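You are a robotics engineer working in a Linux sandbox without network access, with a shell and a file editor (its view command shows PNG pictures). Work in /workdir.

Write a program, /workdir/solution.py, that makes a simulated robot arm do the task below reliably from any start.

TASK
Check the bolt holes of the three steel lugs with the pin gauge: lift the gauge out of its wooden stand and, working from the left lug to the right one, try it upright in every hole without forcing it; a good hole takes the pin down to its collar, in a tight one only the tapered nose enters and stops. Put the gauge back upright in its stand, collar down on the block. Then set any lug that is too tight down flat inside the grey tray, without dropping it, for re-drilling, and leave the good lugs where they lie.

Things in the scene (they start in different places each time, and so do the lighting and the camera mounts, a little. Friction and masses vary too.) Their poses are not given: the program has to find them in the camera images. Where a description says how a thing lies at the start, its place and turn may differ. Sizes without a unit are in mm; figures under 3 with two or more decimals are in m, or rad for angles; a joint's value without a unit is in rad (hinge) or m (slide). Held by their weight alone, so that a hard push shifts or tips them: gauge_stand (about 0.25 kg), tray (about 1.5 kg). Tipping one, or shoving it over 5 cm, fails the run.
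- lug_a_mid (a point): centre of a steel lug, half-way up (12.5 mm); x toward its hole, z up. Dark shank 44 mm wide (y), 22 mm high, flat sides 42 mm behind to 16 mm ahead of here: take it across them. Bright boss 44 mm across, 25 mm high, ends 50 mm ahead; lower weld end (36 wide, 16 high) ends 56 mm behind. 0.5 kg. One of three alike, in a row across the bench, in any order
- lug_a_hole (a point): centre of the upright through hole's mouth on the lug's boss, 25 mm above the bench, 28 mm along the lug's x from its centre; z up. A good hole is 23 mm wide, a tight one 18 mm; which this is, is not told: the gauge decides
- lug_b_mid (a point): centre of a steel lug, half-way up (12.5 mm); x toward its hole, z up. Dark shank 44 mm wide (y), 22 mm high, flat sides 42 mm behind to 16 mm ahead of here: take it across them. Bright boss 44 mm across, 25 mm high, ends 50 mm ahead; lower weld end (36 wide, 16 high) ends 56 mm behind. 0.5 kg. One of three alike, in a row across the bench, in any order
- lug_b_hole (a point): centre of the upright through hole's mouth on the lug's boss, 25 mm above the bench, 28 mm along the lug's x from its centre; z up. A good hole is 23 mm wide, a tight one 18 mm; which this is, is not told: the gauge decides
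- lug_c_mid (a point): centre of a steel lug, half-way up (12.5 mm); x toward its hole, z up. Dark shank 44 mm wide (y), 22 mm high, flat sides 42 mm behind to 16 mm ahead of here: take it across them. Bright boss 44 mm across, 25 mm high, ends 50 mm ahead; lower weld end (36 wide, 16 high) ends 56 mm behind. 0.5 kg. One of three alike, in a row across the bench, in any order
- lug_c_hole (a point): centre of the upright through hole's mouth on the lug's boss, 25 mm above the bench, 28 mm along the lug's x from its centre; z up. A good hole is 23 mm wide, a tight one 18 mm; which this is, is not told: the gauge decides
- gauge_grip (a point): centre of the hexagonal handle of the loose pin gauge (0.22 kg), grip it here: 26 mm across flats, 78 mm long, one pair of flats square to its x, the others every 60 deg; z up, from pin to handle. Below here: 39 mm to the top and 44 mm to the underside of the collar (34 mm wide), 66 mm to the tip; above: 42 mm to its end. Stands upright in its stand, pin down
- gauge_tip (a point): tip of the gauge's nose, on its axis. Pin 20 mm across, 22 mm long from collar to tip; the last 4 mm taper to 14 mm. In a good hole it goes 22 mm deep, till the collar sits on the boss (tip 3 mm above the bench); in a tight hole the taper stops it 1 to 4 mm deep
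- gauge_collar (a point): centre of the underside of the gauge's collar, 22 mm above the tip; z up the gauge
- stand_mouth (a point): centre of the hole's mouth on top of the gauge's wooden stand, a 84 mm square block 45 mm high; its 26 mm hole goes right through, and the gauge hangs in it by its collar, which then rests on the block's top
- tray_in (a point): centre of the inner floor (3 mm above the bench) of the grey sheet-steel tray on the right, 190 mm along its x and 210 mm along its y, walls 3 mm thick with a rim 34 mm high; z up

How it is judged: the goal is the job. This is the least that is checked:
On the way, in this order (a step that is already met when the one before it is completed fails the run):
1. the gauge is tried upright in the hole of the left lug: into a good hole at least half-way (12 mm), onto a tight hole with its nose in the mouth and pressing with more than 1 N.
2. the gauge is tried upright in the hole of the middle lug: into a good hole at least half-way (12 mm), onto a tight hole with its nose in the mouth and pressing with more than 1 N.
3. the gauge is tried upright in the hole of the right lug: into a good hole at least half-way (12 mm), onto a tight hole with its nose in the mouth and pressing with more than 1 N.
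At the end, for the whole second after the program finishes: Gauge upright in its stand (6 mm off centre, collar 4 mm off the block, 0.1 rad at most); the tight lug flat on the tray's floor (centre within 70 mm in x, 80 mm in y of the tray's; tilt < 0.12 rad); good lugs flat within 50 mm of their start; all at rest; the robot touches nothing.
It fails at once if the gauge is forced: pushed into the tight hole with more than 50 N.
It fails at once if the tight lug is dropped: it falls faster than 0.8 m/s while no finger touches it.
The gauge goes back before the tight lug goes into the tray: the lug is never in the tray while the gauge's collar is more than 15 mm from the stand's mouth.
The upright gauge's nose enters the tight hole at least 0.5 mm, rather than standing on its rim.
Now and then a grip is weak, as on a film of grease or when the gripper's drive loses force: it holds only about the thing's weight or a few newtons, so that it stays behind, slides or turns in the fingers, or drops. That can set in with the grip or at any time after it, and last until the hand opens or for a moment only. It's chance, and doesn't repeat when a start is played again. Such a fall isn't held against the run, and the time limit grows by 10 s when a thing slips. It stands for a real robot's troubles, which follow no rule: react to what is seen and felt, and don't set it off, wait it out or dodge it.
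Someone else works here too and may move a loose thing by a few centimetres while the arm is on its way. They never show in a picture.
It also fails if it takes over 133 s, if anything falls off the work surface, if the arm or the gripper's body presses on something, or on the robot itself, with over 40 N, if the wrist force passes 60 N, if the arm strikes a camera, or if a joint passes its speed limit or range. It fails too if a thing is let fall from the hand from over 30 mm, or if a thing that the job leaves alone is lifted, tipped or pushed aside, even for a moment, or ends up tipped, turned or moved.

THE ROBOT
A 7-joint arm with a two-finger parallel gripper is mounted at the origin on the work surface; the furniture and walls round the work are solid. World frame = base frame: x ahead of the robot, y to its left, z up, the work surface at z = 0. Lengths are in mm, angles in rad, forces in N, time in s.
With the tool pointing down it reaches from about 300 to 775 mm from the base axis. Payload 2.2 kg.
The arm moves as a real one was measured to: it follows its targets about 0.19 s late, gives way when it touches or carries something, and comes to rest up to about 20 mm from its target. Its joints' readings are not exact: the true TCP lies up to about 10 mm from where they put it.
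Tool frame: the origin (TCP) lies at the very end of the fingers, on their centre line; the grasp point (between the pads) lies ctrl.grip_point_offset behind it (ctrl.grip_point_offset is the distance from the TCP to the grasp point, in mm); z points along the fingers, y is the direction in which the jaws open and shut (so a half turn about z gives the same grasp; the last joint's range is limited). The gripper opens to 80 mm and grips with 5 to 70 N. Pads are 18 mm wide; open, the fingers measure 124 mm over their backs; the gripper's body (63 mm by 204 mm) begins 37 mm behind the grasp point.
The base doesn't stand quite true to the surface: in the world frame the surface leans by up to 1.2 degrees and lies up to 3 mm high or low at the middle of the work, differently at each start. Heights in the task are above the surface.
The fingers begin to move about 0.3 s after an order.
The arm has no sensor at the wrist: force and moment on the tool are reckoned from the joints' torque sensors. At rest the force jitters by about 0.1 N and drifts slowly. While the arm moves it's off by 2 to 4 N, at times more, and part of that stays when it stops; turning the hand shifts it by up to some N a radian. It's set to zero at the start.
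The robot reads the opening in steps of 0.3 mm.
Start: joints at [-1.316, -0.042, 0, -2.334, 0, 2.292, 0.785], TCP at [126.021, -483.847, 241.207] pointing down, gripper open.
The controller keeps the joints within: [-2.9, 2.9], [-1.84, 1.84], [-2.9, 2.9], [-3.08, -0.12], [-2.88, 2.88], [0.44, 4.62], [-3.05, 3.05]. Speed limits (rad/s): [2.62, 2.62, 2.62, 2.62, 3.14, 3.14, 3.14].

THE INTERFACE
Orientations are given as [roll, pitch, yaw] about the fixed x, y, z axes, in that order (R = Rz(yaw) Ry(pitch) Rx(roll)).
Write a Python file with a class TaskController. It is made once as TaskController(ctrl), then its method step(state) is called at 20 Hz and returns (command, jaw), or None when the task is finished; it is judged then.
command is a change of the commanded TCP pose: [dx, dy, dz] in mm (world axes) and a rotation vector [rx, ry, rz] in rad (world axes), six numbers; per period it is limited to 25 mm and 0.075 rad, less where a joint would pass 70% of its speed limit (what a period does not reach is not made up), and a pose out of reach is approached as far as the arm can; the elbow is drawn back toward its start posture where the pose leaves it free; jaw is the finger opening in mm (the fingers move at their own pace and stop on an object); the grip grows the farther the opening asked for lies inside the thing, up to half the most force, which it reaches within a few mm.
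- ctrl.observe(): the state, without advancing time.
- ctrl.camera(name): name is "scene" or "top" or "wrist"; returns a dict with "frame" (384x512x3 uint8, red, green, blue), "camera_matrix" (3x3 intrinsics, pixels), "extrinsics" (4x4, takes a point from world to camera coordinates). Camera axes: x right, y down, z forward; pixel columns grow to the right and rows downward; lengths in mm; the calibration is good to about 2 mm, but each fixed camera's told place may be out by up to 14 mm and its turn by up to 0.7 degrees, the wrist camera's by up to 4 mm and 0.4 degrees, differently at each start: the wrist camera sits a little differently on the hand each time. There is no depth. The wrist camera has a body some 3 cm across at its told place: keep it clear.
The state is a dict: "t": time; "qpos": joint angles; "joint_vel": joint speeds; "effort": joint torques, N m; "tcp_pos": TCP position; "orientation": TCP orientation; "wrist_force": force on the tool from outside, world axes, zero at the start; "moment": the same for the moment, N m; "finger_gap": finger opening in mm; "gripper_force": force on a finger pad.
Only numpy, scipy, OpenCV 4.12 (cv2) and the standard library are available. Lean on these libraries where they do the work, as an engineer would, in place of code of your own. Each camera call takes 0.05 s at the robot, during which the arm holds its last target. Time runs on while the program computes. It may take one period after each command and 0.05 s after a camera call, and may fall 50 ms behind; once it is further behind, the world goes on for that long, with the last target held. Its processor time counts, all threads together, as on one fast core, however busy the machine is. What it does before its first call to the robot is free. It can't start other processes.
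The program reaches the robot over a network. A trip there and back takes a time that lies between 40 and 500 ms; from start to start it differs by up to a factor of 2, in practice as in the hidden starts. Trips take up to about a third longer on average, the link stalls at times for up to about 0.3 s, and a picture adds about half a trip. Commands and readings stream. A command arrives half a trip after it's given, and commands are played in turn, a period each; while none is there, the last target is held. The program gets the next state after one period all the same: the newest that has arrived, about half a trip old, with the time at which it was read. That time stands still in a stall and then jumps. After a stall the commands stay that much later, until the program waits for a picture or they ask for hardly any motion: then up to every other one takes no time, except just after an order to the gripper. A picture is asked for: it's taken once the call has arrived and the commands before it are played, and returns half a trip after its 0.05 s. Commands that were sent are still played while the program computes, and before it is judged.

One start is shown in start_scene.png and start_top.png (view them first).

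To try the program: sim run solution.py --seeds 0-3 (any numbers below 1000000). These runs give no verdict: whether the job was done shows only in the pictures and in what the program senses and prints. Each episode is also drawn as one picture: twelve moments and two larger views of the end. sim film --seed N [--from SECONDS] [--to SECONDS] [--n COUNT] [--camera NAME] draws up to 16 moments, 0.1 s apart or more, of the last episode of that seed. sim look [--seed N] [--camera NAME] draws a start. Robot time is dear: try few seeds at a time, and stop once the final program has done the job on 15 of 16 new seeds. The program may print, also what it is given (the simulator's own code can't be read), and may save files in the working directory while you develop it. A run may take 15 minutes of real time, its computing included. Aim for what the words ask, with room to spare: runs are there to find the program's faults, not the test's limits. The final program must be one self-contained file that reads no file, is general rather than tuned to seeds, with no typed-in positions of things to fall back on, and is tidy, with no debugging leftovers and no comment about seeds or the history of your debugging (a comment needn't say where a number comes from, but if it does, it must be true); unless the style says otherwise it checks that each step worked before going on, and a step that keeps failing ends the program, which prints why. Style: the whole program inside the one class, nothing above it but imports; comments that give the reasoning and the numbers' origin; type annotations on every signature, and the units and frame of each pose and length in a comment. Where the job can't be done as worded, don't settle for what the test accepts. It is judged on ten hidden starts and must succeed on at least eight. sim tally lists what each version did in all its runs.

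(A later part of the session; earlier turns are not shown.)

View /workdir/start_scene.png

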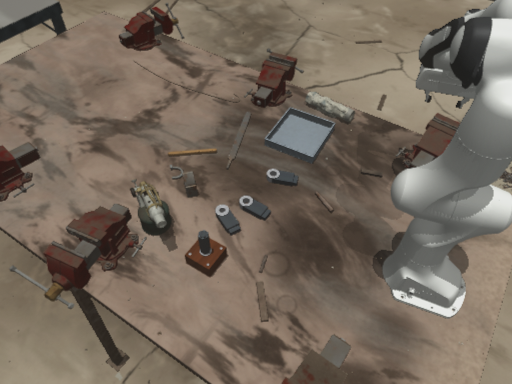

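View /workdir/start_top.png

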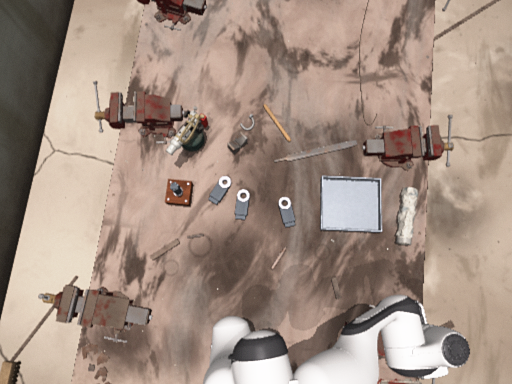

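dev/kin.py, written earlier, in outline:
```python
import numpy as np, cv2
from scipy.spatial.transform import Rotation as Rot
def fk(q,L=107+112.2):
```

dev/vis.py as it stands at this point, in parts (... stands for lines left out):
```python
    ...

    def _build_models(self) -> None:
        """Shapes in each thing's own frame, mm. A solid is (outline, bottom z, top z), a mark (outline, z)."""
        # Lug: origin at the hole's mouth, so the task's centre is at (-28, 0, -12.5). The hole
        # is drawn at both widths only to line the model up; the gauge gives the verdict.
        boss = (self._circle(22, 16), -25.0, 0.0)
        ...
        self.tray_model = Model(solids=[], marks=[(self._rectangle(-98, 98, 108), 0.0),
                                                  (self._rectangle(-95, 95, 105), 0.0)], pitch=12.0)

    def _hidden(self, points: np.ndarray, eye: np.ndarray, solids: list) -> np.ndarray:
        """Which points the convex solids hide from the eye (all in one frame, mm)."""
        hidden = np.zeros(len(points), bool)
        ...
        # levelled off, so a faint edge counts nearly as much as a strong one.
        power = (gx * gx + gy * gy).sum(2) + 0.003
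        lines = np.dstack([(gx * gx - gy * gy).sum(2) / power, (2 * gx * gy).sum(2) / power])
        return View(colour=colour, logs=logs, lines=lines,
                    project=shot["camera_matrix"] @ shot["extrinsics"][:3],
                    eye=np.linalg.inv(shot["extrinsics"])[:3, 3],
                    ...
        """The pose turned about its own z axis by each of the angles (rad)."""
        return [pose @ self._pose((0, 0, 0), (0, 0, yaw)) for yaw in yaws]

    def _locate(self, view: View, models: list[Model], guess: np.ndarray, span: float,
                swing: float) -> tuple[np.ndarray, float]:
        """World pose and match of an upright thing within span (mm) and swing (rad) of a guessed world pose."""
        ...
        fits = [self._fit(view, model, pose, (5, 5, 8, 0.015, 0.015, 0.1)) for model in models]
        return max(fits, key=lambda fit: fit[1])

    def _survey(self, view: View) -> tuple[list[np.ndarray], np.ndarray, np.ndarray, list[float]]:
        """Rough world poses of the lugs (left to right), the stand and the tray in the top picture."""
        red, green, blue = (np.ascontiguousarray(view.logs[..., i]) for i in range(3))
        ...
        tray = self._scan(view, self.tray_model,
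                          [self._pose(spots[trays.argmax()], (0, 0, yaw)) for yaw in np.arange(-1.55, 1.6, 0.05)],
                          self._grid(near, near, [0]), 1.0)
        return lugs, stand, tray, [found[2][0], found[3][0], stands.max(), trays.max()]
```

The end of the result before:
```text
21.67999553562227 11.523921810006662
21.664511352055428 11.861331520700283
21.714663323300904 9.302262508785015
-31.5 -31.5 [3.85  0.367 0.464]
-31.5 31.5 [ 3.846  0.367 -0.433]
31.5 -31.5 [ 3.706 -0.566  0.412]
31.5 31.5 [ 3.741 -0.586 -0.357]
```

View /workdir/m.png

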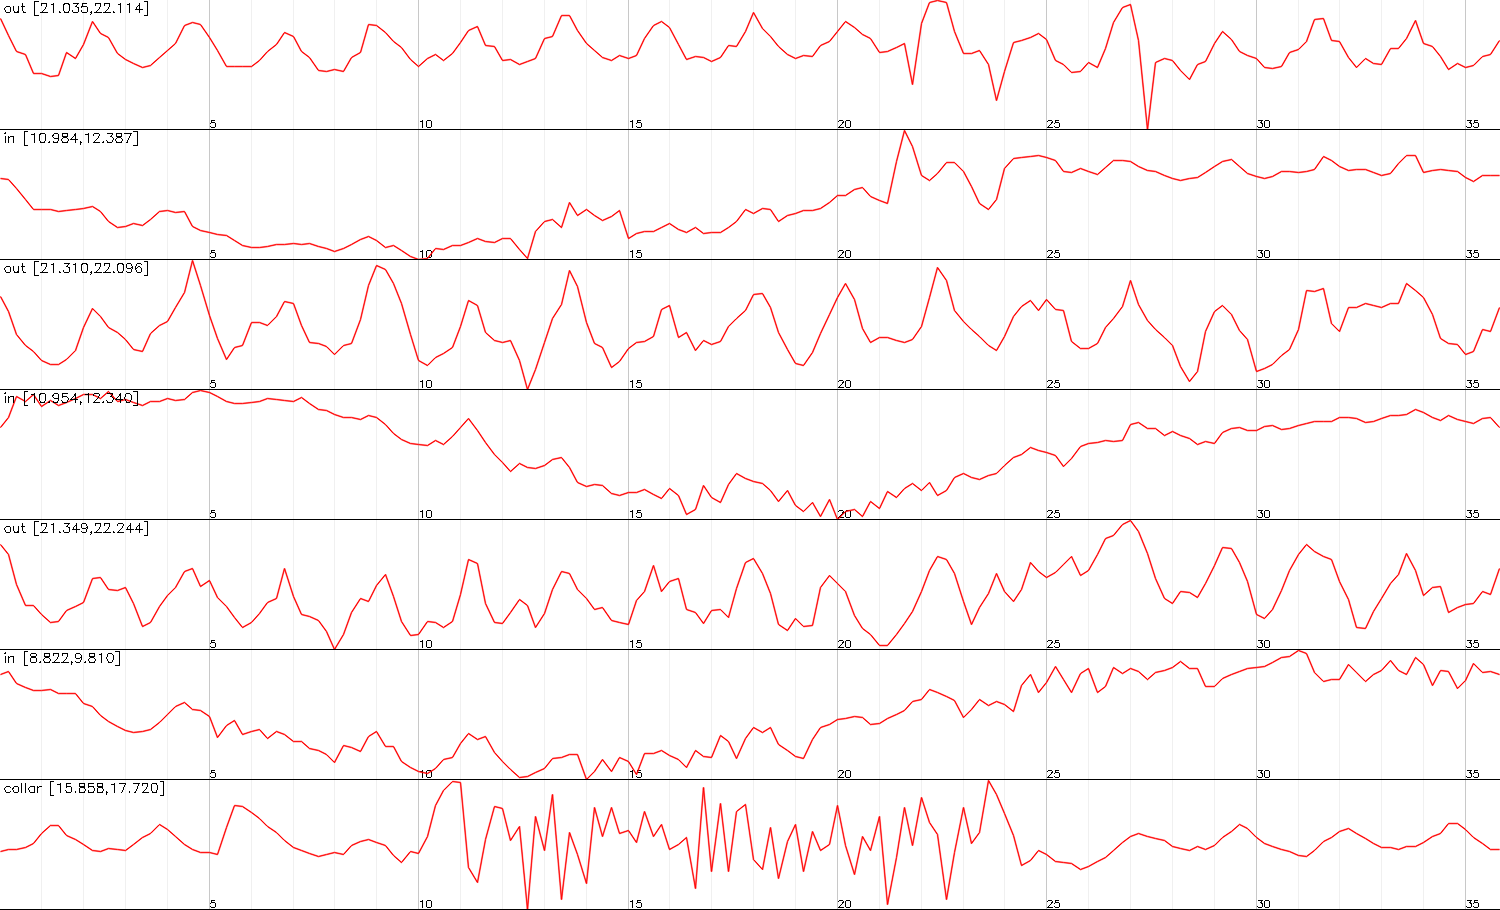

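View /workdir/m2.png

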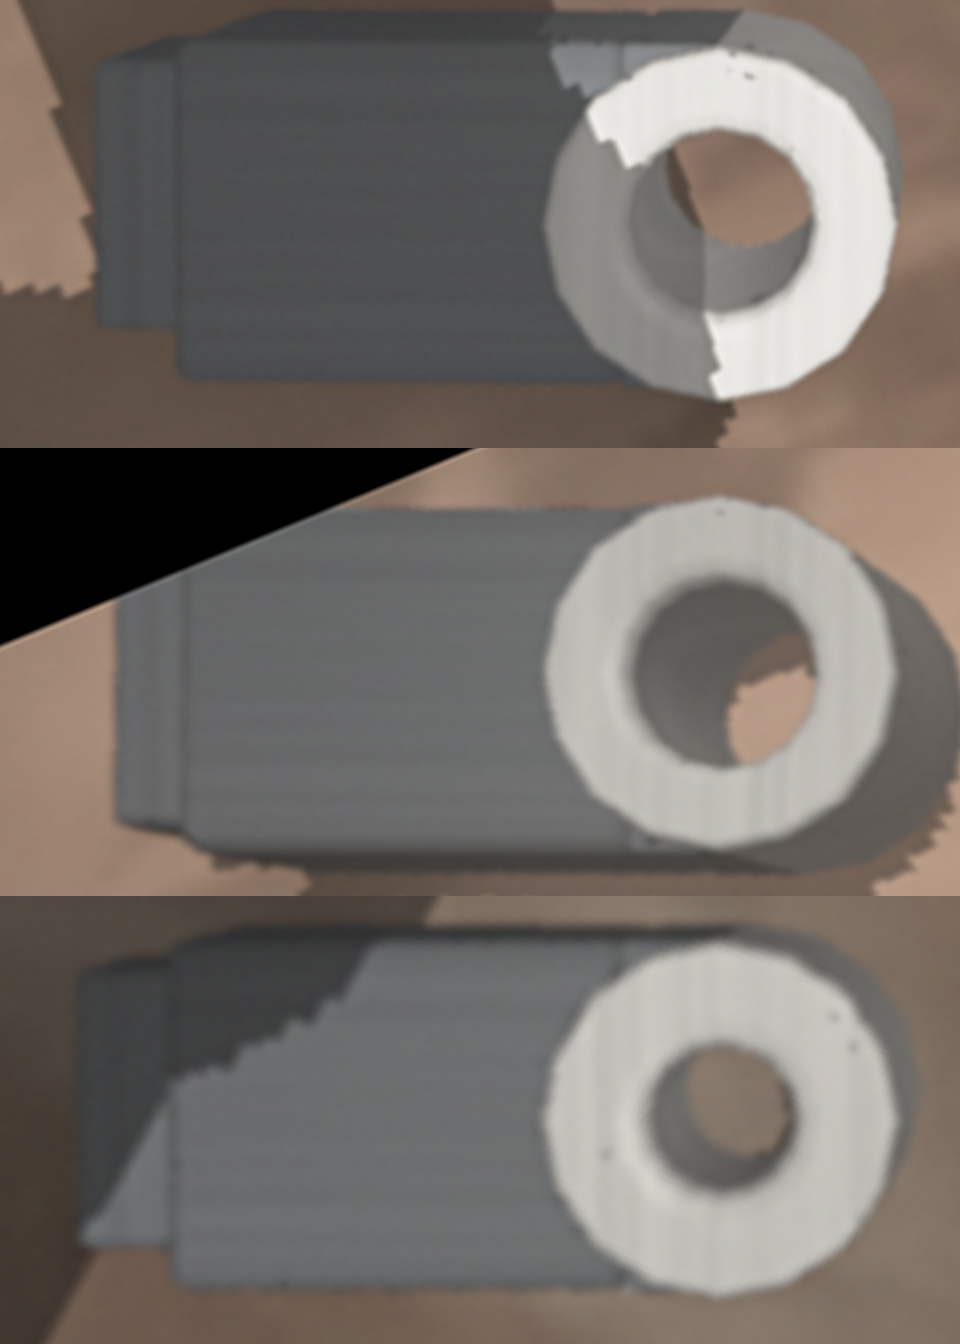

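```bash
cd /workdir; cat > solution.py <<'E'
"""Check three lugs' bolt holes with the pin gauge, put the gauge back, and set tight lugs in the tray."""
from collections.abc import Generator
from types import SimpleNamespace
from typing import Any

import cv2
import numpy as np
from numpy.typing import ArrayLike
from scipy.spatial.transform import Rotation


class TaskController:
    """The job is written as generators; each yield is one control period.

    Lengths are in mm, angles in rad, forces in N, times in s. A pose is a 4x4 matrix. "World" is
    the base frame as the joint readings give it. That is up to 10 mm off the truth, so every thing
    is measured again with the wrist camera just before it is touched, and the gauge is measured in
    the same picture as the hole, which cancels the error of the camera's mount.

    A step that fails raises RuntimeError with the reason. The job then recovers and tries again,
    and ends, printing the reason, when the same stage keeps failing.
    """

    PERIOD = 0.05
    TRIES = 4

    # Sizes from the task, mm.
    LUG_CENTRE = (-28.0, 0.0, -12.5)  # in the lug's frame, whose origin is the hole's mouth
    PIN = 22.0  # collar's underside to tip
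    TIP = (0.0, 0.0, -22.0)  # in the gauge's frame, whose origin is the collar's underside
    # The handle is gripped 12 mm above its centre (44): its end, 42 above the centre, then stays
    # 7 mm clear of the gripper's body, which begins 37 behind the grasp point.
    GRIP_HEIGHT = 56.0
    GAUGE_WEIGHT, LUG_WEIGHT = 2.2, 4.9  # N

    # The arm: a Franka's link table (a mm, d mm, alpha rad), which reproduces the reported TCP.
    LINKS = ((0, 333, 0), (0, 0, -np.pi / 2), (0, 316, np.pi / 2), (82.5, 0, np.pi / 2),
             (-82.5, 384, -np.pi / 2), (0, 0, np.pi / 2), (88, 0, np.pi / 2))
    FLANGE_TO_TCP = 112.2  # mm
    # Its joint and flange springs, dampers (SI units) and joint friction (N m): round figures close
    # to a fit of recorded moves. Friction against such soft springs leaves some 4 mm of dead band.
    JOINT_SPRING, FLANGE_SPRING = (40, 30, 50, 25, 35, 25, 10), (400, 400, 400, 15, 15, 15)
    JOINT_DAMPER, FLANGE_DAMPER = (4, 6, 5, 5, 3, 2, 1), (37, 37, 37, 2, 2, 2)
    FRICTION = (0.75, 0.95, 0.75, 0.85, 0.75, 0.75, 0.4)
    # A tight hole catches the nose within 2 mm only, so for fine work the joints are kept from
    # sticking by a dither (N m) of about twice their friction: 5 Hz for the heavy joints, 10 Hz for
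    # the light ones of the wrist, which would swing too far at 5 Hz.
    DITHER_SLOW = (1.6, 2.5, 1.6, 2.3, 0.0, -0.3, 0.0)
    DITHER_FAST = (0.0, 0.0, 0.0, 0.0, -1.3, 1.3, 0.0)
    STEERED = (0.0, 0.0, 45.0)  # tool frame, mm: the point held on course, about the held gauge's tip

    def __init__(self, ctrl: Any) -> None:
        self.ctrl = ctrl
        self._build_models()
        self.state = ctrl.observe()
        self.goal = self._tool()  # world pose that the tool should have
        self.sent = self.goal.copy()  # world pose that the commands so far add up to
        self.speed = np.zeros(6)  # of the goal at the steered point, world: mm/s and rad/s
        self.trim = np.zeros(6)  # offset against sag and bias, world: mm and rad
        self.trim_felt = np.zeros(6)  # how much of the trim should show in the readings by now
        self.history = [(-np.inf, self.goal, self.trim, np.zeros(6))]  # time, goal, trim, speed
        self.misses = [np.zeros(3)] * 4  # steered point less its goal over one dither cycle, world, mm
        self.free = True  # nothing is touched, so a miss is the arm's own and may be trimmed away
        self.fine = False  # the dither is wanted
        self.dither = 0.0  # its present share of full strength
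        self.ticks = 0
        self.trips = [0.3]  # network round trips as timed on pictures, s; the first is a mid-range guess
        self.jaw = 80.0  # mm
        self.load = 0.0  # weight in the hand, N
        self.held = None  # pose of the held thing in the tool frame
        self.width = 0.0  # its width between the pads, mm
        self.slipped = False  # it has moved in the fingers since they closed
        self.pads = np.array([0.0, 0.0, -ctrl.grip_point_offset])  # grasp point, tool frame, mm
        self.mount = np.eye(4)  # pose of the wrist camera in the tool frame
        self.lugs, self.stand, self.tray, self.gauge = [], np.eye(4), np.eye(4), np.eye(4)  # world poses
        self.job = self._job()

    def step(self, state: dict) -> tuple[np.ndarray, float] | None:
        """One control period: the change of the commanded TCP pose (world; mm, rad) and the opening (mm)."""
        fresh = state["t"] > self.state["t"]
        self.state = state
        if fresh:
            self._learn()
        self.speed = np.zeros(6)
        try:
            next(self.job)
        except StopIteration:
            return None
        except RuntimeError as failure:
            self._say(f"giving up: {failure}")
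            return None
        return self._command(), self.jaw

    def _say(self, text: str) -> None:
        print(f"{self.state['t']:6.1f} s  {text}")

    # ------------------------------------------------------------------ the job

    def _job(self) -> Generator:
        shot = self._shoot("wrist")  # the arm is still, so picture and readings agree
        self.mount = np.linalg.inv(shot["extrinsics"] @ self._tool())
        self.lugs, self.stand, self.tray = self._survey(self._view(self._shoot("top")))
        surveyed = [pose[:3, 3].copy() for pose in self.lugs]
        self.gauge = self.stand

        tight = yield from self._check_lugs()

        # How far the top camera is out, judged by the lugs; the median ignores one that was moved.
        top_error = np.median([seen - pose[:3, 3] for seen, pose in zip(surveyed, self.lugs)], axis=0)
        for count, index in enumerate(tight):
            # Several lugs go side by side, 62 mm apart, which leaves room for a finger between them.
            yield from self._reject_lug(index, 62.0 * (count - (len(tight) - 1) / 2), top_error)
        self._say(f"done: gauge in its stand, {len(tight)} lug(s) in the tray")

    def _check_lugs(self) -> Generator[None, None, list[int]]:
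        """Try every hole and put the gauge back. Returns the indices of the tight lugs."""
        good, failures, in_stand = [], [0] * 4, True
        while True:
            try:
                if self.held is None:
                    yield from self._take_gauge(in_stand)
                    in_stand = False
                if len(good) == len(self.lugs):
                    in_stand = yield from self._return_gauge()
                    if in_stand:
                        return [index for index, passed in enumerate(good) if not passed]
                else:
                    good.append((yield from self._try_lug(len(good))))
                    if self.slipped and good[-1]:
                        yield from self._regrip()
                    # Only between two lugs may the gauge travel lower than the stand's top.
                    yield from self._lift_gauge(self.lugs[len(good) - 1][2, 3] + (38 if len(good) == 3 else 24))
            except RuntimeError as failure:
                failures[len(good)] += 1
                if failures[len(good)] >= self.TRIES:
                    raise
                self._say(f"{failure}; trying again")
                yield from self._back_off()

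    def _back_off(self) -> Generator:
        """After a failed step: rise straight up, clear of whatever is below, with the hand open if it is empty."""
        self.goal = self._tool()
        if self.held is None:
            self.jaw, self.load = 80.0, 0.0
            yield from self._wait(self._delay() + 0.5)
        self.width = 0.0  # a loss now is noticed by the next step
        height = self.stand[2, 3] + (65 if self.held is not None else 130)
        yield from self._rise(max(5.0, height - self.goal[2, 3]), 80)
        self.free = True

    def _take_gauge(self, in_stand: bool) -> Generator:
        """Find the gauge, grip it across two flats and lift it clear."""
        # The camera stays on the robot's side of the hand, away from the tall things beyond the work.
        yield from self._glide(self._downward(self.gauge[:3, 3] + [0, 0, 135], np.pi), 350)
        view = yield from self._look()
        self._find_stand(view)
        self.gauge = self._standing_gauge(view, self.stand, 4)
        for _ in range(self.TRIES):
            grasp = self._gauge_grasp()
            yield from self._glide(self._pose((0, 0, 55)) @ grasp, 200)
            yield from self._glide(grasp, 110)
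            view = yield from self._look()
            before = self.gauge
            self.gauge = self._standing_gauge(view, before, 4)
            if np.linalg.norm(self.gauge[:2, 3] - before[:2, 3]) < 6:
                break
        self.jaw = 46.0
        yield from self._glide(self._gauge_grasp(), 40, fine=True)
        yield from self._settle(1.2, 2.0)
        yield from self._grip(self.gauge, 26.0, self.GAUGE_WEIGHT)
        yield from self._lift_gauge(self.stand[2, 3] + 18, just_gripped=True)

    def _find_stand(self, view: SimpleNamespace) -> None:
        """Measure the stand, which may have been moved by some centimetres."""
        stand, match = self._locate(view, self.stand_model, self.stand, 60, 0.8)
        if match < 0.45:
            raise RuntimeError(f"the stand is not to be seen (match {match:.2f})")
        self.stand = stand

    def _standing_gauge(self, view: SimpleNamespace, guess: np.ndarray, span: float) -> np.ndarray:
        """World pose of the gauge standing within span (mm) of a guessed world pose."""
        gauge, match = self._locate(view, self.gauge_model, guess, span, np.pi / 6)
        if match < 0.55:
            raise RuntimeError(f"the gauge is not where it should stand (match {match:.2f})")
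        return gauge

    def _gauge_grasp(self) -> np.ndarray:
        """World pose of the tool on the handle: of the six pairs of flats, that with the camera towards the robot."""
        sixths = round((np.pi - self._yaw(self.gauge)) / (np.pi / 3))
        self.gauge = self._turned(self.gauge, [sixths * np.pi / 3])[0]
        return self.gauge @ self._pose((0, 0, self.GRIP_HEIGHT), (np.pi, 0, 0)) @ self._pose(-self.pads)

    def _lift_gauge(self, height: float, just_gripped: bool = False) -> Generator:
        """Draw the gauge straight up till its tip is at a world height (mm), and see that it came along."""
        yield from self._rise(height - self._apply(self.goal @ self.held, self.TIP)[2], 60, fine=True)
        self.free = True
        self._track_gauge((yield from self._look()), just_gripped)

    def _regrip(self) -> Generator:
        """Let go of the gauge, which has slipped and now hangs in a hole by its collar, and grip it afresh."""
        self._say("taking a new grip")
        self.gauge = self._tool() @ self.held
        yield from self._release(46.0)
        yield from self._glide(self._gauge_grasp(), 40, fine=True)
        self.gauge = self._standing_gauge((yield from self._look()), self.gauge, 4)
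        yield from self._glide(self._gauge_grasp(), 40, fine=True)
        yield from self._settle(1.2, 2.0)
        yield from self._grip(self.gauge, 26.0, self.GAUGE_WEIGHT)

    def _track_gauge(self, view: SimpleNamespace, just_gripped: bool = False) -> None:
        """Measure the gauge in the hand, note whether it has slipped, and blank it out of the view."""
        guess, slack = view.tool @ self.held, (3, 3, 3, 0.03, 0.05, 0.05)
        across = np.arange(-5, 5.1, 1.0) if just_gripped else [0]  # closing jaws centre it
        shifts = self._grid([0], across, np.arange(-40, 15, 1.0)) @ guess[:3, :3].T
        pose, match = self._fit(view, self.gauge_model, self._scan(view, self.gauge_model, [guess], shifts, 1.5), slack)
        if match < 0.65:  # it may have swung between the pads as well
            swung = [view.tool @ self._pose(self.pads, (0, angle, 0)) @ self._pose(-self.pads) @ self.held
                     for angle in np.arange(-0.6, 0.61, 0.04)]
            shifts = self._grid(np.arange(-12, 13, 1.5), [0], np.arange(-15, 45, 2.0)) @ view.tool[:3, :3].T
            pose, match = self._fit(view, self.gauge_model, self._scan(view, self.gauge_model, swung, shifts, 2.0), slack)
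        if match < 0.5:
            raise RuntimeError(f"the gauge is not to be seen in the hand (match {match:.2f})")
        held = np.linalg.inv(view.tool) @ pose
        moved = (self._apply(held, self.TIP) - self._apply(self.held, self.TIP))[[0, 2]]
        if np.linalg.norm(moved) > 3:
            self.slipped = True
            self._say(f"the gauge has slipped in the fingers, its tip by {np.linalg.norm(moved):.0f} mm")
        elif just_gripped:  # the gripped handle shows where the middle of the jaws lies in the camera's terms
            self.pads[1] = self._apply(held, (0, 0, self.GRIP_HEIGHT))[1]
        self.held = held
        self._blank(view, self.gauge_model.solids, pose)

    def _try_lug(self, index: int) -> Generator[None, None, bool]:
        """Try the gauge in a lug's hole and leave it there. Returns whether the hole is good."""
        self.lugs[index], depth, off_centre, force = yield from self._probe(self.lug_model, self.lugs[index], 0.4)
        report = f"lug {index + 1}: {depth:.1f} mm deep, {off_centre:.1f} mm off centre, {force:.0f} N"
        if depth > 17 and off_centre < 4:
            self._say(f"{report}: good")
            return True
        # A nose on the rim would be 2 mm or more off centre; one seated in a tight mouth is centred by its taper.
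        if 0.5 < depth < 7 and off_centre < 1.5 and (force > 2 or self.slipped):
            self._say(f"{report}: tight")
            return False
        raise RuntimeError(f"{report}: no clear verdict")

    def _return_gauge(self) -> Generator[None, None, bool]:
        """Hang the gauge in its stand, let go, and see from above that it is there."""
        self.stand, depth, off_centre, _ = yield from self._probe(self.stand_model, self.stand, 0.4)
        if depth < self.PIN - 4 or off_centre > 5:
            raise RuntimeError(f"the gauge went {depth:.1f} mm into the stand, {off_centre:.1f} mm off centre")
        self.gauge = self._tool() @ self.held
        yield from self._release(70.0)
        yield from self._rise(75, 150)
        view = yield from self._look()
        self._find_stand(view)
        self.gauge = self._standing_gauge(view, self.gauge, 4)
        seat = np.linalg.inv(self.stand) @ self.gauge
        if np.linalg.norm(seat[:2, 3]) > 4.5 or abs(seat[2, 3]) > 3 or seat[2, 2] < np.cos(0.07):
            raise RuntimeError("the gauge does not sit right in its stand")
        self._say("the gauge is back in its stand")
        return True

    def _over(self, hole: np.ndarray, height: float, beyond: float = 0.0) -> np.ndarray:
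        """World pose of the tool that stands the held gauge on a hole's axis (world pose), tip at a height (mm).

        beyond (mm) sets it off to the side away from the camera, so that the collar does not hide the hole.
        """
        # The hand keeps its heading, as far as the last joint's range allows.
        yaw = min(self._split(self.goal @ self.held @ self._pose((0, 0, 0), (np.pi, 0, 0)))[3],
                  np.arctan2(hole[1, 3], hole[0, 3]) + 3.3)
        gauge = self._turned(hole, [yaw - self._yaw(hole)])[0] @ self._pose((-beyond, 0, height + self.PIN))
        return gauge @ np.linalg.inv(self.held)

    def _probe(self, model: SimpleNamespace, hole: np.ndarray,
               swing: float) -> Generator[None, None, tuple[np.ndarray, float, float, float]]:
        """Lower the gauge into the hole of a thing last seen at a world pose, till it is stopped.

        Returns the thing's world pose, the tip's depth and distance from the hole's axis (mm), and the push (N).
        """
        height = max(18.0, self._apply(self.goal @ self.held, self.TIP)[2] - hole[2, 3])
        yield from self._glide(self._over(hole, height, 18), 220)
        view = yield from self._look()
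        self._track_gauge(view)
        for _ in range(self.TRIES):
            found, match = self._locate(view, model, hole, 50, swing)
            if match < 0.45:
                raise RuntimeError(f"the hole is not to be seen (match {match:.2f})")
            # A second, closer look gives the last correction and shows if the thing was moved meanwhile.
            yield from self._glide(self._over(found, 9), 90, fine=True)
            view = yield from self._look()
            self._track_gauge(view)
            hole, match = self._fit(view, model, found, (2, 2, 1, 0.005, 0.005, 0.03))
            if match > 0.45 and np.linalg.norm(hole[:3, 3] - found[:3, 3]) < 2.5:
                break
        else:
            raise RuntimeError("the hole does not stay where it was seen")
        yield from self._glide(self._over(hole, 3.5), 30, fine=True)
        yield from self._settle(0.5, 1.5)
        force = yield from self._lower(hole[:3, 2], 3.5, 3.5 + self.PIN + 8)
        view = yield from self._look()
        self._track_gauge(view)
        hole, match = self._fit(view, model, hole, (2, 2, 0.5, 0.005, 0.005, 0.03))
        if match < 0.4:
            raise RuntimeError(f"the hole is no longer under the gauge (match {match:.2f})")
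        tip = self._apply(np.linalg.inv(hole) @ view.tool @ self.held, self.TIP)
        return hole, float(-tip[2]), float(np.linalg.norm(tip[:2])), force

    def _reject_lug(self, index: int, slot: float, top_error: np.ndarray) -> Generator:
        """Carry a lug to the tray, slot (mm) along the tray's y from its middle. top_error is in mm, world."""
        for attempt in range(self.TRIES):
            try:
                if self.held is None:
                    yield from self._take_lug(index)
                yield from self._place_lug(index, slot, top_error)
                return
            except RuntimeError as failure:
                if attempt == self.TRIES - 1:
                    raise
                self._say(f"{failure}; trying again")
                yield from self._back_off()

    def _take_lug(self, index: int) -> Generator:
        """Grip a lug across its shank and lift it higher than the tray's rim."""
        lug = self.lugs[index]
        # At this height the fingers pass over the gauge, and the hand may turn its camera to the boss.
        yield from self._glide(self._downward([*self._apply(lug, self.LUG_CENTRE)[:2], self.stand[2, 3] + 120],
                                              self._yaw(lug)), 300)
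        self.jaw = 55.0  # 5.5 mm to spare on either side; wider, and a finger might land on a neighbour
        view = yield from self._look()
        for _ in range(self.TRIES):
            found, match = self._locate(view, self.lug_model, lug, 50, 0.4)
            if match < 0.45:
                raise RuntimeError(f"the lug is not to be seen (match {match:.2f})")
            grasp = self._lug_grasp(found)
            above = self._pose((0, 0, 32)) @ found @ grasp  # fingertips some 12 mm over the boss
            if np.linalg.norm(above[:2, 3] - self.goal[:2, 3]) > 15:
                yield from self._glide(self._pose((0, 0, self.goal[2, 3] - above[2, 3])) @ above, 150)
            yield from self._glide(above, 180)
            view = yield from self._look()
            lug, match = self._locate(view, self.lug_model, found, 5, 0.0)
            if match > 0.45 and np.linalg.norm(lug[:2, 3] - found[:2, 3]) < 5:
                break
        else:
            raise RuntimeError("the lug does not stay where it was seen")
        self.lugs[index] = lug
        yield from self._glide(self._pose((0, 0, 26)) @ lug @ grasp, 40, fine=True)
        yield from self._settle(1.2, 3.0)
        self.free = False
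        yield from self._glide(lug @ grasp, 35, fine=True)
        yield from self._wait(self._delay() + 0.1)
        if self._tool()[2, 3] - self.goal[2, 3] > 7:
            raise RuntimeError("a finger has landed on something beside the lug")
        yield from self._grip(lug, 44.0, self.LUG_WEIGHT)
        yield from self._rise(55, 70, fine=True)  # the rim is 34 mm high
        self.free = True
        self._track_lug((yield from self._look()))
        if self.slipped:
            yield from self._set_down(lug)
            raise RuntimeError("the lug has slipped in the fingers and was put back")

    def _lug_grasp(self, lug: np.ndarray) -> np.ndarray:
        """Pose of the tool in the frame of a lug (given by its world pose) that keeps the hand clear of the gauge."""
        rim = self.tray_model.marks[0][0]
        tops = np.vstack([self._apply(self.gauge, np.c_[self._circle(15, 12), np.full(12, 86)]),
                          self._apply(self.stand, self._grid(np.linspace(-42, 42, 7), np.linspace(-42, 42, 7), [0])),
                          self._apply(self.tray, np.c_[np.linspace(rim, np.roll(rim, 1, 0), 15).reshape(-1, 2),
                                                       np.zeros(60)])])
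        obstacles = np.vstack([tops - [0, 0, drop] for drop in range(0, 90, 15)])
        best, best_room = np.eye(4), -np.inf
        # Best is upright over the centre of mass; failing that, farther along the flats, then leaning.
        for lean, along in self._grid((0, 0.15, -0.15, 0.3, -0.3), (0, 6, -8, -16)):
            # The pads' middle is 14 mm above the bench, which leaves the fingertips 5 mm above it.
            grasp = (self._pose((self.LUG_CENTRE[0] + along, 0, -11), (0, lean, 0))
                     @ self._pose((0, 0, 0), (np.pi, 0, 0)) @ self._pose(-self.pads))
            points = self._apply(np.linalg.inv(lug @ grasp), obstacles) - self.pads
            outside = np.c_[np.abs(points[:, :2]) - [31.5, 102], points[:, 2] + 37]  # the gripper's body
            room = min(outside.max(1).min(), np.linalg.norm(points + self.pads - self.mount[:3, 3], axis=1).min() - 20)
            if min(room, 7) > best_room:
                best, best_room = grasp, min(room, 7)
        return best

    def _track_lug(self, view: SimpleNamespace) -> None:
        """Measure the lug in the hand and note whether it has slipped."""
        guess = view.tool @ self.held
        swung = [view.tool @ self._pose(self.pads, (0, angle, 0)) @ self._pose(-self.pads) @ self.held
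                 for angle in np.arange(-0.6, 0.61, 0.1)]
        shifts = self._grid(np.arange(-4, 4.1), np.arange(-3, 3.1), np.arange(-4, 17, 2.0)) @ view.tool[:3, :3].T
        pose, match = self._fit(view, self.lug_model, self._scan(view, self.lug_model, swung, shifts, 3.0),
                                (3, 3, 3, 0.03, 0.1, 0.05), (8.0, 5.0, 3.0, 2.0, 2.0))
        change = np.linalg.inv(guess) @ pose
        if match < 0.35 or abs(change[2, 3]) > 5 or change[2, 2] < np.cos(0.12):
            self.slipped = True
        if match >= 0.35:
            self.held = np.linalg.inv(view.tool) @ pose

    def _place_lug(self, index: int, slot: float, top_error: np.ndarray) -> Generator:
        """Set the held lug down in the tray and see from above that it lies flat there."""
        seen = self.tray
        for _ in range(self.TRIES):
            self.tray = self._pose(-top_error) @ seen
            # The lug lies along the tray's x; the floor is 31 mm below the rim, the lug 25 mm high.
            place = self.tray @ self._pose((-self.LUG_CENTRE[0], slot, -6))
            hover = place @ np.linalg.inv(self.held)
            hover[2, 3] = self.goal[2, 3]
            if np.linalg.norm(hover[:2, 3] - self.goal[:2, 3]) < 12:
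                break
            yield from self._glide(hover, 220)
            # The tray may have been moved, and the lug hides it from the wrist camera.
            seen = self._refind_tray((yield from self._look("top")), seen)
        tray, self.tray = self.tray, seen
        self.lugs[index] = place
        yield from self._set_down(place)
        yield from self._rise(150, 250)
        view = yield from self._look()
        lug, match = self._locate(view, self.lug_model, place, 20, 0.2)
        tray, _ = self._locate(view, self.tray_model, tray, 30, 0.1)
        self.lugs[index] = lug
        centre = self._apply(np.linalg.inv(tray) @ lug, self.LUG_CENTRE)
        if match < 0.45 or abs(centre[0]) > 60 or abs(centre[1]) > 72:
            raise RuntimeError(f"the lug does not lie flat in the tray (match {match:.2f})")
        self._say(f"lug {index + 1} lies in the tray, ({centre[0]:.0f}, {centre[1]:.0f}) mm from its middle")

    def _refind_tray(self, view: SimpleNamespace, tray: np.ndarray) -> np.ndarray:
        """World pose of the tray in a top picture in which the arm hides part of it, given the last such pose."""
        span = np.arange(-60, 61, 3)
        return self._scan(view, self.tray_model, self._turned(tray, np.arange(-0.3, 0.31, 0.03)),
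                          self._grid(span, span, [0]), 0.8)

    def _set_down(self, place: np.ndarray) -> Generator:
        """Lower the held lug to about a world pose until the surface carries it, and let go."""
        tool = place @ np.linalg.inv(self.held)
        yield from self._glide(self._pose((0, 0, 14)) @ tool, 70, fine=True)
        yield from self._lower(place[:3, 2], 0.0, 36.0)
        if abs(self._tool()[2, 3] - tool[2, 3]) > 14:
            raise RuntimeError("the lug did not meet the surface at the expected height")
        yield from self._release(58.0)

    # ------------------------------------------------------------------ gripper

    def _grip(self, thing: np.ndarray, width: float, weight: float) -> Generator:
        """Close on a thing at a world pose, of a width (mm) and weight (N), and check the opening."""
        self.fine, self.free, self.jaw = False, False, 0.0
        self.held = np.linalg.inv(self._tool()) @ thing
        start, gaps = self.state["t"], []
        while self.state["t"] < start + 3:
            yield
            gaps.append(self.state["finger_gap"])
            if len(gaps) > 3 and gaps[-1] < width + 5 and abs(gaps[-1] - gaps[-4]) < 0.4:
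                break
        if abs(gaps[-1] - width) > 2.5:
            self.held = None
            raise RuntimeError(f"the fingers closed to {gaps[-1]:.1f} mm instead of {width:.0f}")
        self.width, self.load, self.slipped = width, weight, False

    def _release(self, opening: float) -> Generator:
        """Take the push off a thing that now rests on something, and open the fingers (mm)."""
        self.held, self.width, self.load, self.fine = None, 0.0, 0.0, False
        goal = self.goal.copy()
        goal[2, 3] = self._tool()[2, 3]
        self.goal, self.jaw = goal, opening  # the fingers start 0.3 s later, when the push is off
        start = self.state["t"]
        while self.state["finger_gap"] < opening - 4:
            if self.state["t"] > start + 3:
                raise RuntimeError("the fingers do not open")
            yield
        self.free = True

    def _tick(self) -> Generator:
        """Let one period pass, and notice if the hand has lost what it held."""
        yield
        if self.held is not None and self.state["finger_gap"] < self.width - 6:
            self.held, self.width, self.load = None, 0.0, 0.0
            raise RuntimeError("the hand has lost what it held")

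    # ------------------------------------------------------------------ motion

    def _tool(self) -> np.ndarray:
        """World pose of the tool in the latest readings."""
        return self._pose(self.state["tcp_pos"], Rotation.from_euler("xyz", self.state["orientation"]).as_rotvec())

    def _delay(self) -> float:
        """Time (s) from giving a command to seeing it act in the readings: a round trip and the drives' delay."""
        return float(np.median(self.trips)) + 0.1

    def _downward(self, position: ArrayLike, yaw: float) -> np.ndarray:
        """World pose of the tool pointing down at a world position (mm), its x axis at a heading (rad)."""
        return self._pose(position, (0, 0, yaw)) @ self._pose((0, 0, 0), (np.pi, 0, 0))

    def _split(self, pose: np.ndarray) -> np.ndarray:
        """A world pose of the tool as radius (mm), bearing, height (mm), heading, and lean about x and y."""
        bearing = np.arctan2(pose[1, 3], pose[0, 3])
        axis = np.cross([0, 0, -1], pose[:3, 2])
        lean = axis * np.arctan2(np.linalg.norm(axis), -pose[2, 2]) / (np.linalg.norm(axis) + 1e-12)
        # Of the equal headings, that within half a turn of where the last joint is at zero.
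        middle = bearing + np.pi / 4
        yaw = (self._yaw(self._pose((0, 0, 0), -lean) @ pose) - middle + np.pi) % (2 * np.pi) - np.pi + middle
        return np.array([np.hypot(pose[0, 3], pose[1, 3]), bearing, pose[2, 3], yaw, lean[0], lean[1]])

    def _advance(self, goal: np.ndarray) -> Generator:
        """Move the goal to a nearby world pose in one period."""
        self.speed = np.r_[self._apply(goal, self.STEERED) - self._apply(self.goal, self.STEERED),
                           cv2.Rodrigues(goal[:3, :3] @ self.goal[:3, :3].T)[0].ravel()] / self.PERIOD
        self.goal = goal
        yield from self._tick()

    def _glide(self, target: np.ndarray, speed: float, fine: bool = False) -> Generator:
        """Move the goal smoothly, in an arc round the base, to a world pose, at no more than a speed (mm/s)."""
        self.fine = fine
        start = self._split(self.goal)
        change = self._split(target) - start
        length, angle = np.linalg.norm(change[:3] * [1, start[0], 1]), np.linalg.norm(change[3:])
        cruise = max(length / speed, angle / 1.3, 0.1)  # s; 1.3 rad/s is within the 0.075 rad a period
        ramp = min(cruise, max(0.2, length / cruise / 550, angle / cruise / 3))  # s, at 550 mm/s2 or 3 rad/s2
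        pace = np.convolve(np.ones(int(np.ceil(cruise / self.PERIOD))), np.hanning(round(1.3 * ramp / self.PERIOD) + 2)[1:-1])
        for share in np.cumsum(pace) / pace.sum():
            radius, bearing, height, yaw, *lean = start + share * change
            goal = self._pose((0, 0, 0), (*lean, 0)) @ self._downward((0, 0, 0), yaw)
            goal[:3, 3] = radius * np.cos(bearing), radius * np.sin(bearing), height
            yield from self._advance(goal)

    def _rise(self, height: float, speed: float, fine: bool = False) -> Generator:
        """Move straight up by a height (mm)."""
        yield from self._glide(self._pose((0, 0, height)) @ self.goal, speed, fine)

    def _wait(self, duration: float) -> Generator:
        end = self.state["t"] + duration
        while self.state["t"] < end:
            yield from self._tick()

    def _settle(self, across: float, upward: float) -> Generator:
        """Hold the goal until the steered point is within the tolerances (mm) of it."""
        self.fine = True
        yield from self._wait(self._delay())
        start, calm = self.state["t"], 0
        while calm < 3:
            yield from self._tick()
            miss = np.mean(self.misses, axis=0)
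            ease = 1 + max(0.0, self.state["t"] - start - 2.5) / 2  # rather a little off than never
            calm = calm + 1 if np.linalg.norm(miss[:2]) < across * ease and abs(miss[2]) < upward * ease else 0
            if self.state["t"] > start + 6:
                raise RuntimeError(f"the arm stays {np.linalg.norm(miss):.1f} mm from its goal")

    def _lower(self, up: np.ndarray, clear: float, limit: float) -> Generator[None, None, float]:
        """Sink against a world direction until stopped, by at most limit (mm). Returns the rise in upward force (N).

        Nothing is touched in the first clear mm. The arm is a spring of about 0.55 N/mm, so its lag behind
        the goal tells of contact more surely than the force reading, and 20 mm of lag are only 11 N.
        """
        self.fine = True
        start, travel, forces = self._apply(self.goal, self.STEERED)[2], 0.0, []
        while travel < limit and self.misses[-1][2] < 6:
            step = (8.0 if 0 < clear and travel < clear + 4 else 22.0) * self.PERIOD  # slowly into a mouth
            travel += step
            yield from self._advance(self._pose(-step * up) @ self.goal)
            self.free = self.free and clear > 0 and start - self._apply(self._tool(), self.STEERED)[2] < clear - 1
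            forces.append(self.state["wrist_force"][2])
        self.free, before = False, np.mean(forces[:8] or self.state["wrist_force"][2])
        yield from self._wait(self._delay())
        for _ in range(4):
            forces.append(self.state["wrist_force"][2])
            yield from self._tick()
        return float(np.mean(forces[-4:]) - before)

    def _learn(self) -> None:
        """Compare the readings with the goal as it was one delay ago, and trim the difference away."""
        then = self.state["t"] - self._delay()
        _, goal, trim, _ = [entry for entry in self.history if entry[0] <= then][-1]
        tool = self._tool()
        miss = np.r_[self._apply(tool, self.STEERED) - self._apply(goal, self.STEERED),
                     cv2.Rodrigues(tool[:3, :3] @ goal[:3, :3].T)[0].ravel()]
        self.misses = self.misses[1:] + [miss[:3]]
        # Trim that is still on its way is not asked for twice (a Smith predictor; the arm takes some 0.4 s).
        self.trim_felt = self.trim_felt + (trim - self.trim_felt) * self.PERIOD / 0.4
        busy = max([np.linalg.norm(speed[:3]) + 200 * np.linalg.norm(speed[3:])
                    for time, _, _, speed in self.history if then - 0.3 <= time <= then + 0.15], default=0.0)
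        if self.free and self.dither == 1 and busy < 30:
            # Height is left alone while sinking, where a lag only means that the delay is misjudged.
            gain = np.array([1, 1, busy < 1, 0.3, 0.3, 0]) * self.PERIOD / 0.3
            bound = np.array([15, 15, 15, 0.05, 0.05, 0.05])
            self.trim = np.clip(self.trim + gain * (self.trim_felt - miss - self.trim), -bound, bound)

    def _jacobians(self) -> tuple[np.ndarray, np.ndarray]:
        """World Jacobians (m and rad per rad) of the flange and of the steered point."""
        frame, frames = np.eye(4), []
        for (a, d, alpha), angle in zip(self.LINKS, self.state["qpos"]):
            frame = frame @ self._pose((a, 0, 0), (alpha, 0, 0)) @ self._pose((0, 0, d), (0, 0, angle))
            frames.append(frame)
        axes, origins = np.array(frames)[:, :3, 2], np.array(frames)[:, :3, 3]
        flange, steered = (np.c_[np.cross(axes, self._apply(frame, (0, 0, reach)) - origins) / 1000, axes].T
                           for reach in (107, 107 + self.FLANGE_TO_TCP + self.STEERED[2]))  # the flange is 107 mm on
        return flange, steered

    def _command(self) -> np.ndarray:
        """This period's command: the goal, led by as much as the springs need to supply drag, load and dither."""
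        self.ticks += 1
        self.dither = min(1.0, self.dither + 0.5) if self.fine else max(0.0, self.dither - 0.34)
        self.history.append((self.state["t"], self.goal, self.trim, self.speed))
        if len(self.history) > 60:
            del self.history[1]
        flange, steered = self._jacobians()
        spring = np.diag(self.JOINT_SPRING) + flange.T @ np.diag(self.FLANGE_SPRING) @ flange
        damper = np.diag(self.JOINT_DAMPER) + flange.T @ np.diag(self.FLANGE_DAMPER) @ flange
        to_mm = np.array([1000, 1000, 1000, 1, 1, 1])
        rates = np.linalg.pinv(steered) @ (self.speed / to_mm)
        shake = np.multiply(self.DITHER_SLOW, (1, 0, -1, 0)[self.ticks % 4]) + np.multiply(self.DITHER_FAST, (-1) ** self.ticks)
        torque = (damper @ rates + np.multiply(self.FRICTION, np.tanh(rates / 0.035))
                  + self.load * steered[2] + self.dither * shake)
        lead = steered @ np.linalg.solve(spring, torque) * to_mm + self.trim
        turn = cv2.Rodrigues(lead[3:])[0] @ self.goal[:3, :3]
        position = self._apply(self.goal, self.STEERED) + lead[:3] - turn @ self.STEERED
        command = np.r_[position - self.sent[:3, 3], cv2.Rodrigues(turn @ self.sent[:3, :3].T)[0].ravel()]
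        # Kept just inside the limits of a period, since the robot would drop the excess for good.
        command /= max(1.0, np.linalg.norm(command[:3]) / 24.5, np.linalg.norm(command[3:]) / 0.074)
        self.sent[:3, :3] = cv2.Rodrigues(command[3:])[0] @ self.sent[:3, :3]
        self.sent[:3, 3] += command[:3]
        return command

    # ------------------------------------------------------------------ taking pictures

    def _shoot(self, camera: str) -> dict:
        """Take a picture, and time the network by it: it lasts one and a half trips and 0.05 s."""
        before = self.state["t"]
        shot = self.ctrl.camera(camera)
        self.state = self.ctrl.observe()
        if before > 0:
            self.trips.append((self.state["t"] - before - 0.05) / 1.5)
        return shot

    def _look(self, camera: str = "wrist") -> Generator[None, None, SimpleNamespace]:
        """Let the arm come to rest and take a picture; in a wrist picture the fingers are blanked out."""
        yield from self._tick()
        self.fine = False
        for _ in range(4):  # the dither dies away, and the arm catches up
            yield from self._tick()
        shot = self._shoot(camera)
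        view = self._view(shot)
        if camera == "wrist":
            view.tool = np.linalg.inv(self.mount @ shot["extrinsics"])
            # A finger is some 20 mm wide and 25 mm thick; 3 mm more cover the error of the camera's mount.
            middle = self.state["finger_gap"] / 2 + 13
            self._blank(view, [(self._rectangle(-13, 13, 15, self.pads[1] + side * middle), -45.0, 2.0)
                               for side in (-1, 1)], view.tool)
        return view

E
python3 - <<'E'
s=open('/workdir/dev/vis.py').read().split('\n',1)[1]
a=s.index("        # Lug: origin");b=s.index("    def _hidden")
s=s[:a]+'''        # Lug: origin at the hole's mouth. The hole itself is left out: its chamfer gives no sharp edge,
        # and its width is for the gauge to tell. The shank's rounded edges show some 0.3 mm inside its size.
        self.lug_model = SimpleNamespace(solids=[(self._circle(22, 16), -25.0, 0.0),
                                                 (self._rectangle(-69.7, -4, 21.7), -25.0, -3.0),
                                                 (self._rectangle(-83.7, -69.7, 17.7), -25.0, -9.0)],
                                         marks=[(self._circle(22, 16), 0.0)], pitch=4.5)  # the boss's rim counts twice
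        # Gauge: origin at the collar's underside, x through a corner of the hexagon (26 across flats).
        self.gauge_model = SimpleNamespace(solids=[(self._circle(13 / np.cos(np.pi / 6), 6), 5.0, 83.0),
                                                   (self._circle(16.8, 28), 0.0, 5.0),
                                                   (self._circle(10, 12), -18.0, 0.0)], marks=[], pitch=2.5)
        # Stand: origin at the hole's mouth. The four bright nail heads were measured in wrist pictures.
        nails = [(self._circle(3.9, 10, x, y), 0.3) for x, y in self._grid((-31, 31), (-31, 31))]
        self.stand_model = SimpleNamespace(solids=[(self._rectangle(-42, 42, 42), -45.0, 0.0)], marks=nails, pitch=8.0)
        # Tray: origin at the centre of the rim, of which the outer and the inner edge are drawn.
        self.tray_model = SimpleNamespace(solids=[], marks=[(self._rectangle(-98, 98, 108), 0.0),
                                                            (self._rectangle(-95, 95, 105), 0.0)], pitch=12.0)

'''+s[b:]
a=s.index("    def _locate");b=s.index("    def _survey")
s=s[:a]+'''    def _locate(self, view: View, model: Model, guess: np.ndarray, span: float,
                swing: float) -> tuple[np.ndarray, float]:
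        """World pose and match of a thing within span (mm) and swing (rad, about its z) of a guessed world pose."""
        sight = guess[:3, 3] - view.eye
        cell = np.linalg.norm(sight) / 70  # mm, some 5 pixels
        wide, near = np.linspace(-span, span, 1 + 2 * int(np.ceil(span / cell))), np.linspace(-cell, cell, 7)
        pose = self._scan(view, model, self._turned(guess, np.linspace(-swing, swing, 1 + 2 * round(swing / 0.1))),
                          self._grid(wide, wide, [0]), 2.5)
        # The second search also runs along the sight line, since the guessed height may be 10 mm out.
        sight = pose[:3, 3] - view.eye
        shifts = self._grid(near, near, np.linspace(-0.06, 0.06, 7)) @ np.array([[1, 0, 0], [0, 1, 0], sight])
        pose = self._scan(view, model, self._turned(pose, (-0.07, -0.035, 0, 0.035, 0.07)), shifts, 1.2)
        return self._fit(view, model, pose, (5, 5, 8, 0.015, 0.015, 0.1))

'''+s[b:]
s=s.replace(", np.ndarray, np.ndarray, list[float]]",", np.ndarray, np.ndarray]").replace("        return lugs, stand, tray, [found[2][0], found[3][0], stands.max(), trays.max()]",
'''        # In sample pictures true things scored over 0.9, 0.2 and 0.2.
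        if found[2][0] < 0.7 or stands.max() < 0.12 or trays.max() < 0.12:
            raise RuntimeError("the top picture does not show three lugs, the stand and the tray")
        return lugs, stand, tray''')
s=s.replace(": View",": SimpleNamespace").replace(": Model",": SimpleNamespace").replace("-> View","-> SimpleNamespace").replace("return View(","return SimpleNamespace(")
open('/workdir/solution.py','a').write(s)
E
cat > dev/rec.py <<'E'
import numpy as np, pickle, hashlib, time, os
_ns={}
exec(compile(open('/workdir/solution.py').read(),'solution.py','exec'),_ns)
class TaskController(_ns['TaskController']):
    def __init__(s,ctrl):
        s.L=[];s.P=[];s.F=[];s.M=[];s.name=None;super().__init__(ctrl)
    def _shoot(s,cam):
        r=super()._shoot(cam);s.P.append((cam,r,dict(s.state),None if s.held is None else s.held.copy()))
        if s.name is None: s.name=hashlib.md5(r['camera_matrix'].tobytes()).hexdigest()[:4];print('log',s.name)
        return r
    def _fit(s,view,model,guess,*a):
        r=super()._fit(view,model,guess,*a)
        s.F.append((len(s.P)-1,[k for k in('lug','gauge','stand','tray') if getattr(s,k+'_model') is model][0],guess,r[0],r[1],view.tool));return r
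    def _say(s,t): s.M.append((s.state['t'],t));super()._say(t)
    def dump(s):
        pickle.dump(dict(L=s.L,P=s.P,F=s.F,M=s.M,mount=s.mount,pads=s.pads),open(f'/workdir/dev/d/r_{s.name}.pkl','wb'))
    def step(s,st):
        try: r=super().step(st)
        except Exception: s.dump();raise
        s.L.append((dict(st),s.goal.copy(),s.trim.copy(),s.misses[-1].copy(),s.dither,s.jaw))
        if r is None: print('trip %.2f'%np.median(s.trips),'pads',s.pads.round(1))
        if r is None or len(s.L)%400==0: s.dump()
        return r
E
cat > dev/show.py <<'E'
from kin import *
import pickle,sys
sys.path.insert(0,'..');from solution import TaskController as TC
v=TC.__new__(TC);v._build_models()
def draw(im,view,model,pose,s=1,c=(0,255,0)):
    p,_=v._edges(view,model,pose)
    for u in v._pixels(view,v._apply(pose,p)):
        if abs(u).max()<2000: cv2.circle(im,tuple(np.round(((u+.5)*s-.5)*16).astype(int).tolist()),10,c,-1,cv2.LINE_AA,4)
if __name__=='__main__':
    D=pickle.load(open(f'd/r_{sys.argv[1]}.pkl','rb'));out=[];a,b=(float(sys.argv[2]),float(sys.argv[3])) if len(sys.argv)>2 else (0,999)
    for i,(cam,c,st,held) in enumerate(D['P']):
        if i==0 or not a<=st['t']<=b: continue
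        w=v._view(c);im=c['frame'][...,::-1].copy()
        for j,k,g,p,m,tool in D['F']:
            if j==i:
                draw(im,w,getattr(v,k+'_model'),p,1,(0,255,0) if k!='gauge' else (0,255,255))
                h=np.linalg.inv(tool)@p if tool is not None else p
                print(i,'%.1f'%st['t'],k,'%.2f'%m,p[:3,3],p[:2,2],'%.3f'%v._yaw(p),*(('tip in tool',v._apply(h,v.TIP),h[:2,2]) if k=='gauge' else ()))
        cv2.putText(im,'%d %.1f'%(i,st['t']),(5,18),0,.6,(255,255,0),2);out.append(cv2.resize(im,(400,300),interpolation=cv2.INTER_AREA))
    out+=[out[0]*0]*(-len(out)%5)
    cv2.imwrite('../m2.png',np.vstack([np.hstack(out[i:i+5]) for i in range(0,len(out),5)]))
    L=[l for l in D['L'] if a<=l[0]['t']<=b];t=np.array([l[0]['t'] for l in L]);g=lambda k:np.array([l[0][k] for l in L])
    plot([('miss',t,np.clip([l[3] for l in L],-8,8)),('trim',t,[l[2][:3] for l in L]),('z',t,np.clip(np.c_[g('tcp_pos')[:,2],[l[1][2,3] for l in L]],0,200)),('F',t,g('wrist_force')),('gap',t,np.c_[g('finger_gap'),g('gripper_force'),[l[4]*10 for l in L]])],'../m.png',1900)
E
time sim run dev/rec.py --seeds 1-2
```

```text
seed 1: ran (91.83 s, 0.7 s of it while the program computed)
  peaks (forces smoothed over 0.04 s; joint_speed as a share of its limit): {'wrist_N': 15.11, 'joint_speed': 0.41}
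  printed:
    log 913a
      21.0 s  lug 1: 21.8 mm deep, 1.5 mm off centre, 4 N: good
      22.9 s  the gauge has slipped in the fingers, its tip by 3 mm
      31.0 s  lug 2: 25.1 mm deep, 2.5 mm off centre, 6 N: good
      31.0 s  taking a new grip
      44.8 s  lug 3: 3.8 mm deep, 5.5 mm off centre, 7 N: no clear verdict; trying again
      52.4 s  lug 3: 3.2 mm deep, 1.4 mm off centre, 9 N: tight
      67.6 s  the gauge is back in its stand
      90.3 s  lug 3 lies in the tray, (12, -38) mm from its middle
      90.3 s  done: gauge in its stand, 1 lug(s) in the tray
    trip 0.31 pads [ 0.  -2.5 -8.8]
seed 2: ran (67.32 s, 0.28 s of it while the program computed)
  peaks (forces smoothed over 0.04 s; joint_speed as a share of its limit): {'wrist_N': 16.16, 'joint_speed': 0.24}; upsets: ['lug_b was moved 19 mm at 14.5 s']
  printed:
    log 913a
      22.8 s  the hole is no longer under the gauge (match 0.28); trying again
      31.0 s  lug 1: 22.0 mm deep, 1.2 mm off centre, 6 N: good
      41.5 s  the hole is no longer under the gauge (match 0.26); trying again
      50.2 s  lug 2: 3.6 mm deep, 6.2 mm off centre, 13 N: no clear verdict; trying again
      58.4 s  lug 2: 3.7 mm deep, 6.4 mm off centre, 11 N: no clear verdict; trying again
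      65.8 s  giving up: lug 2: 3.3 mm deep, 4.4 mm off centre, 11 N: no clear verdict
    trip 0.41 pads [ 0.   0.6 -8.8]
seed 1 drawn, picture: /workdir/pics/film_4_1.png
seed 2 drawn, picture: /workdir/pics/film_4_2.png
2 run

real	8m32.084s
user	0m0.077s
sys	0m0.004s
```

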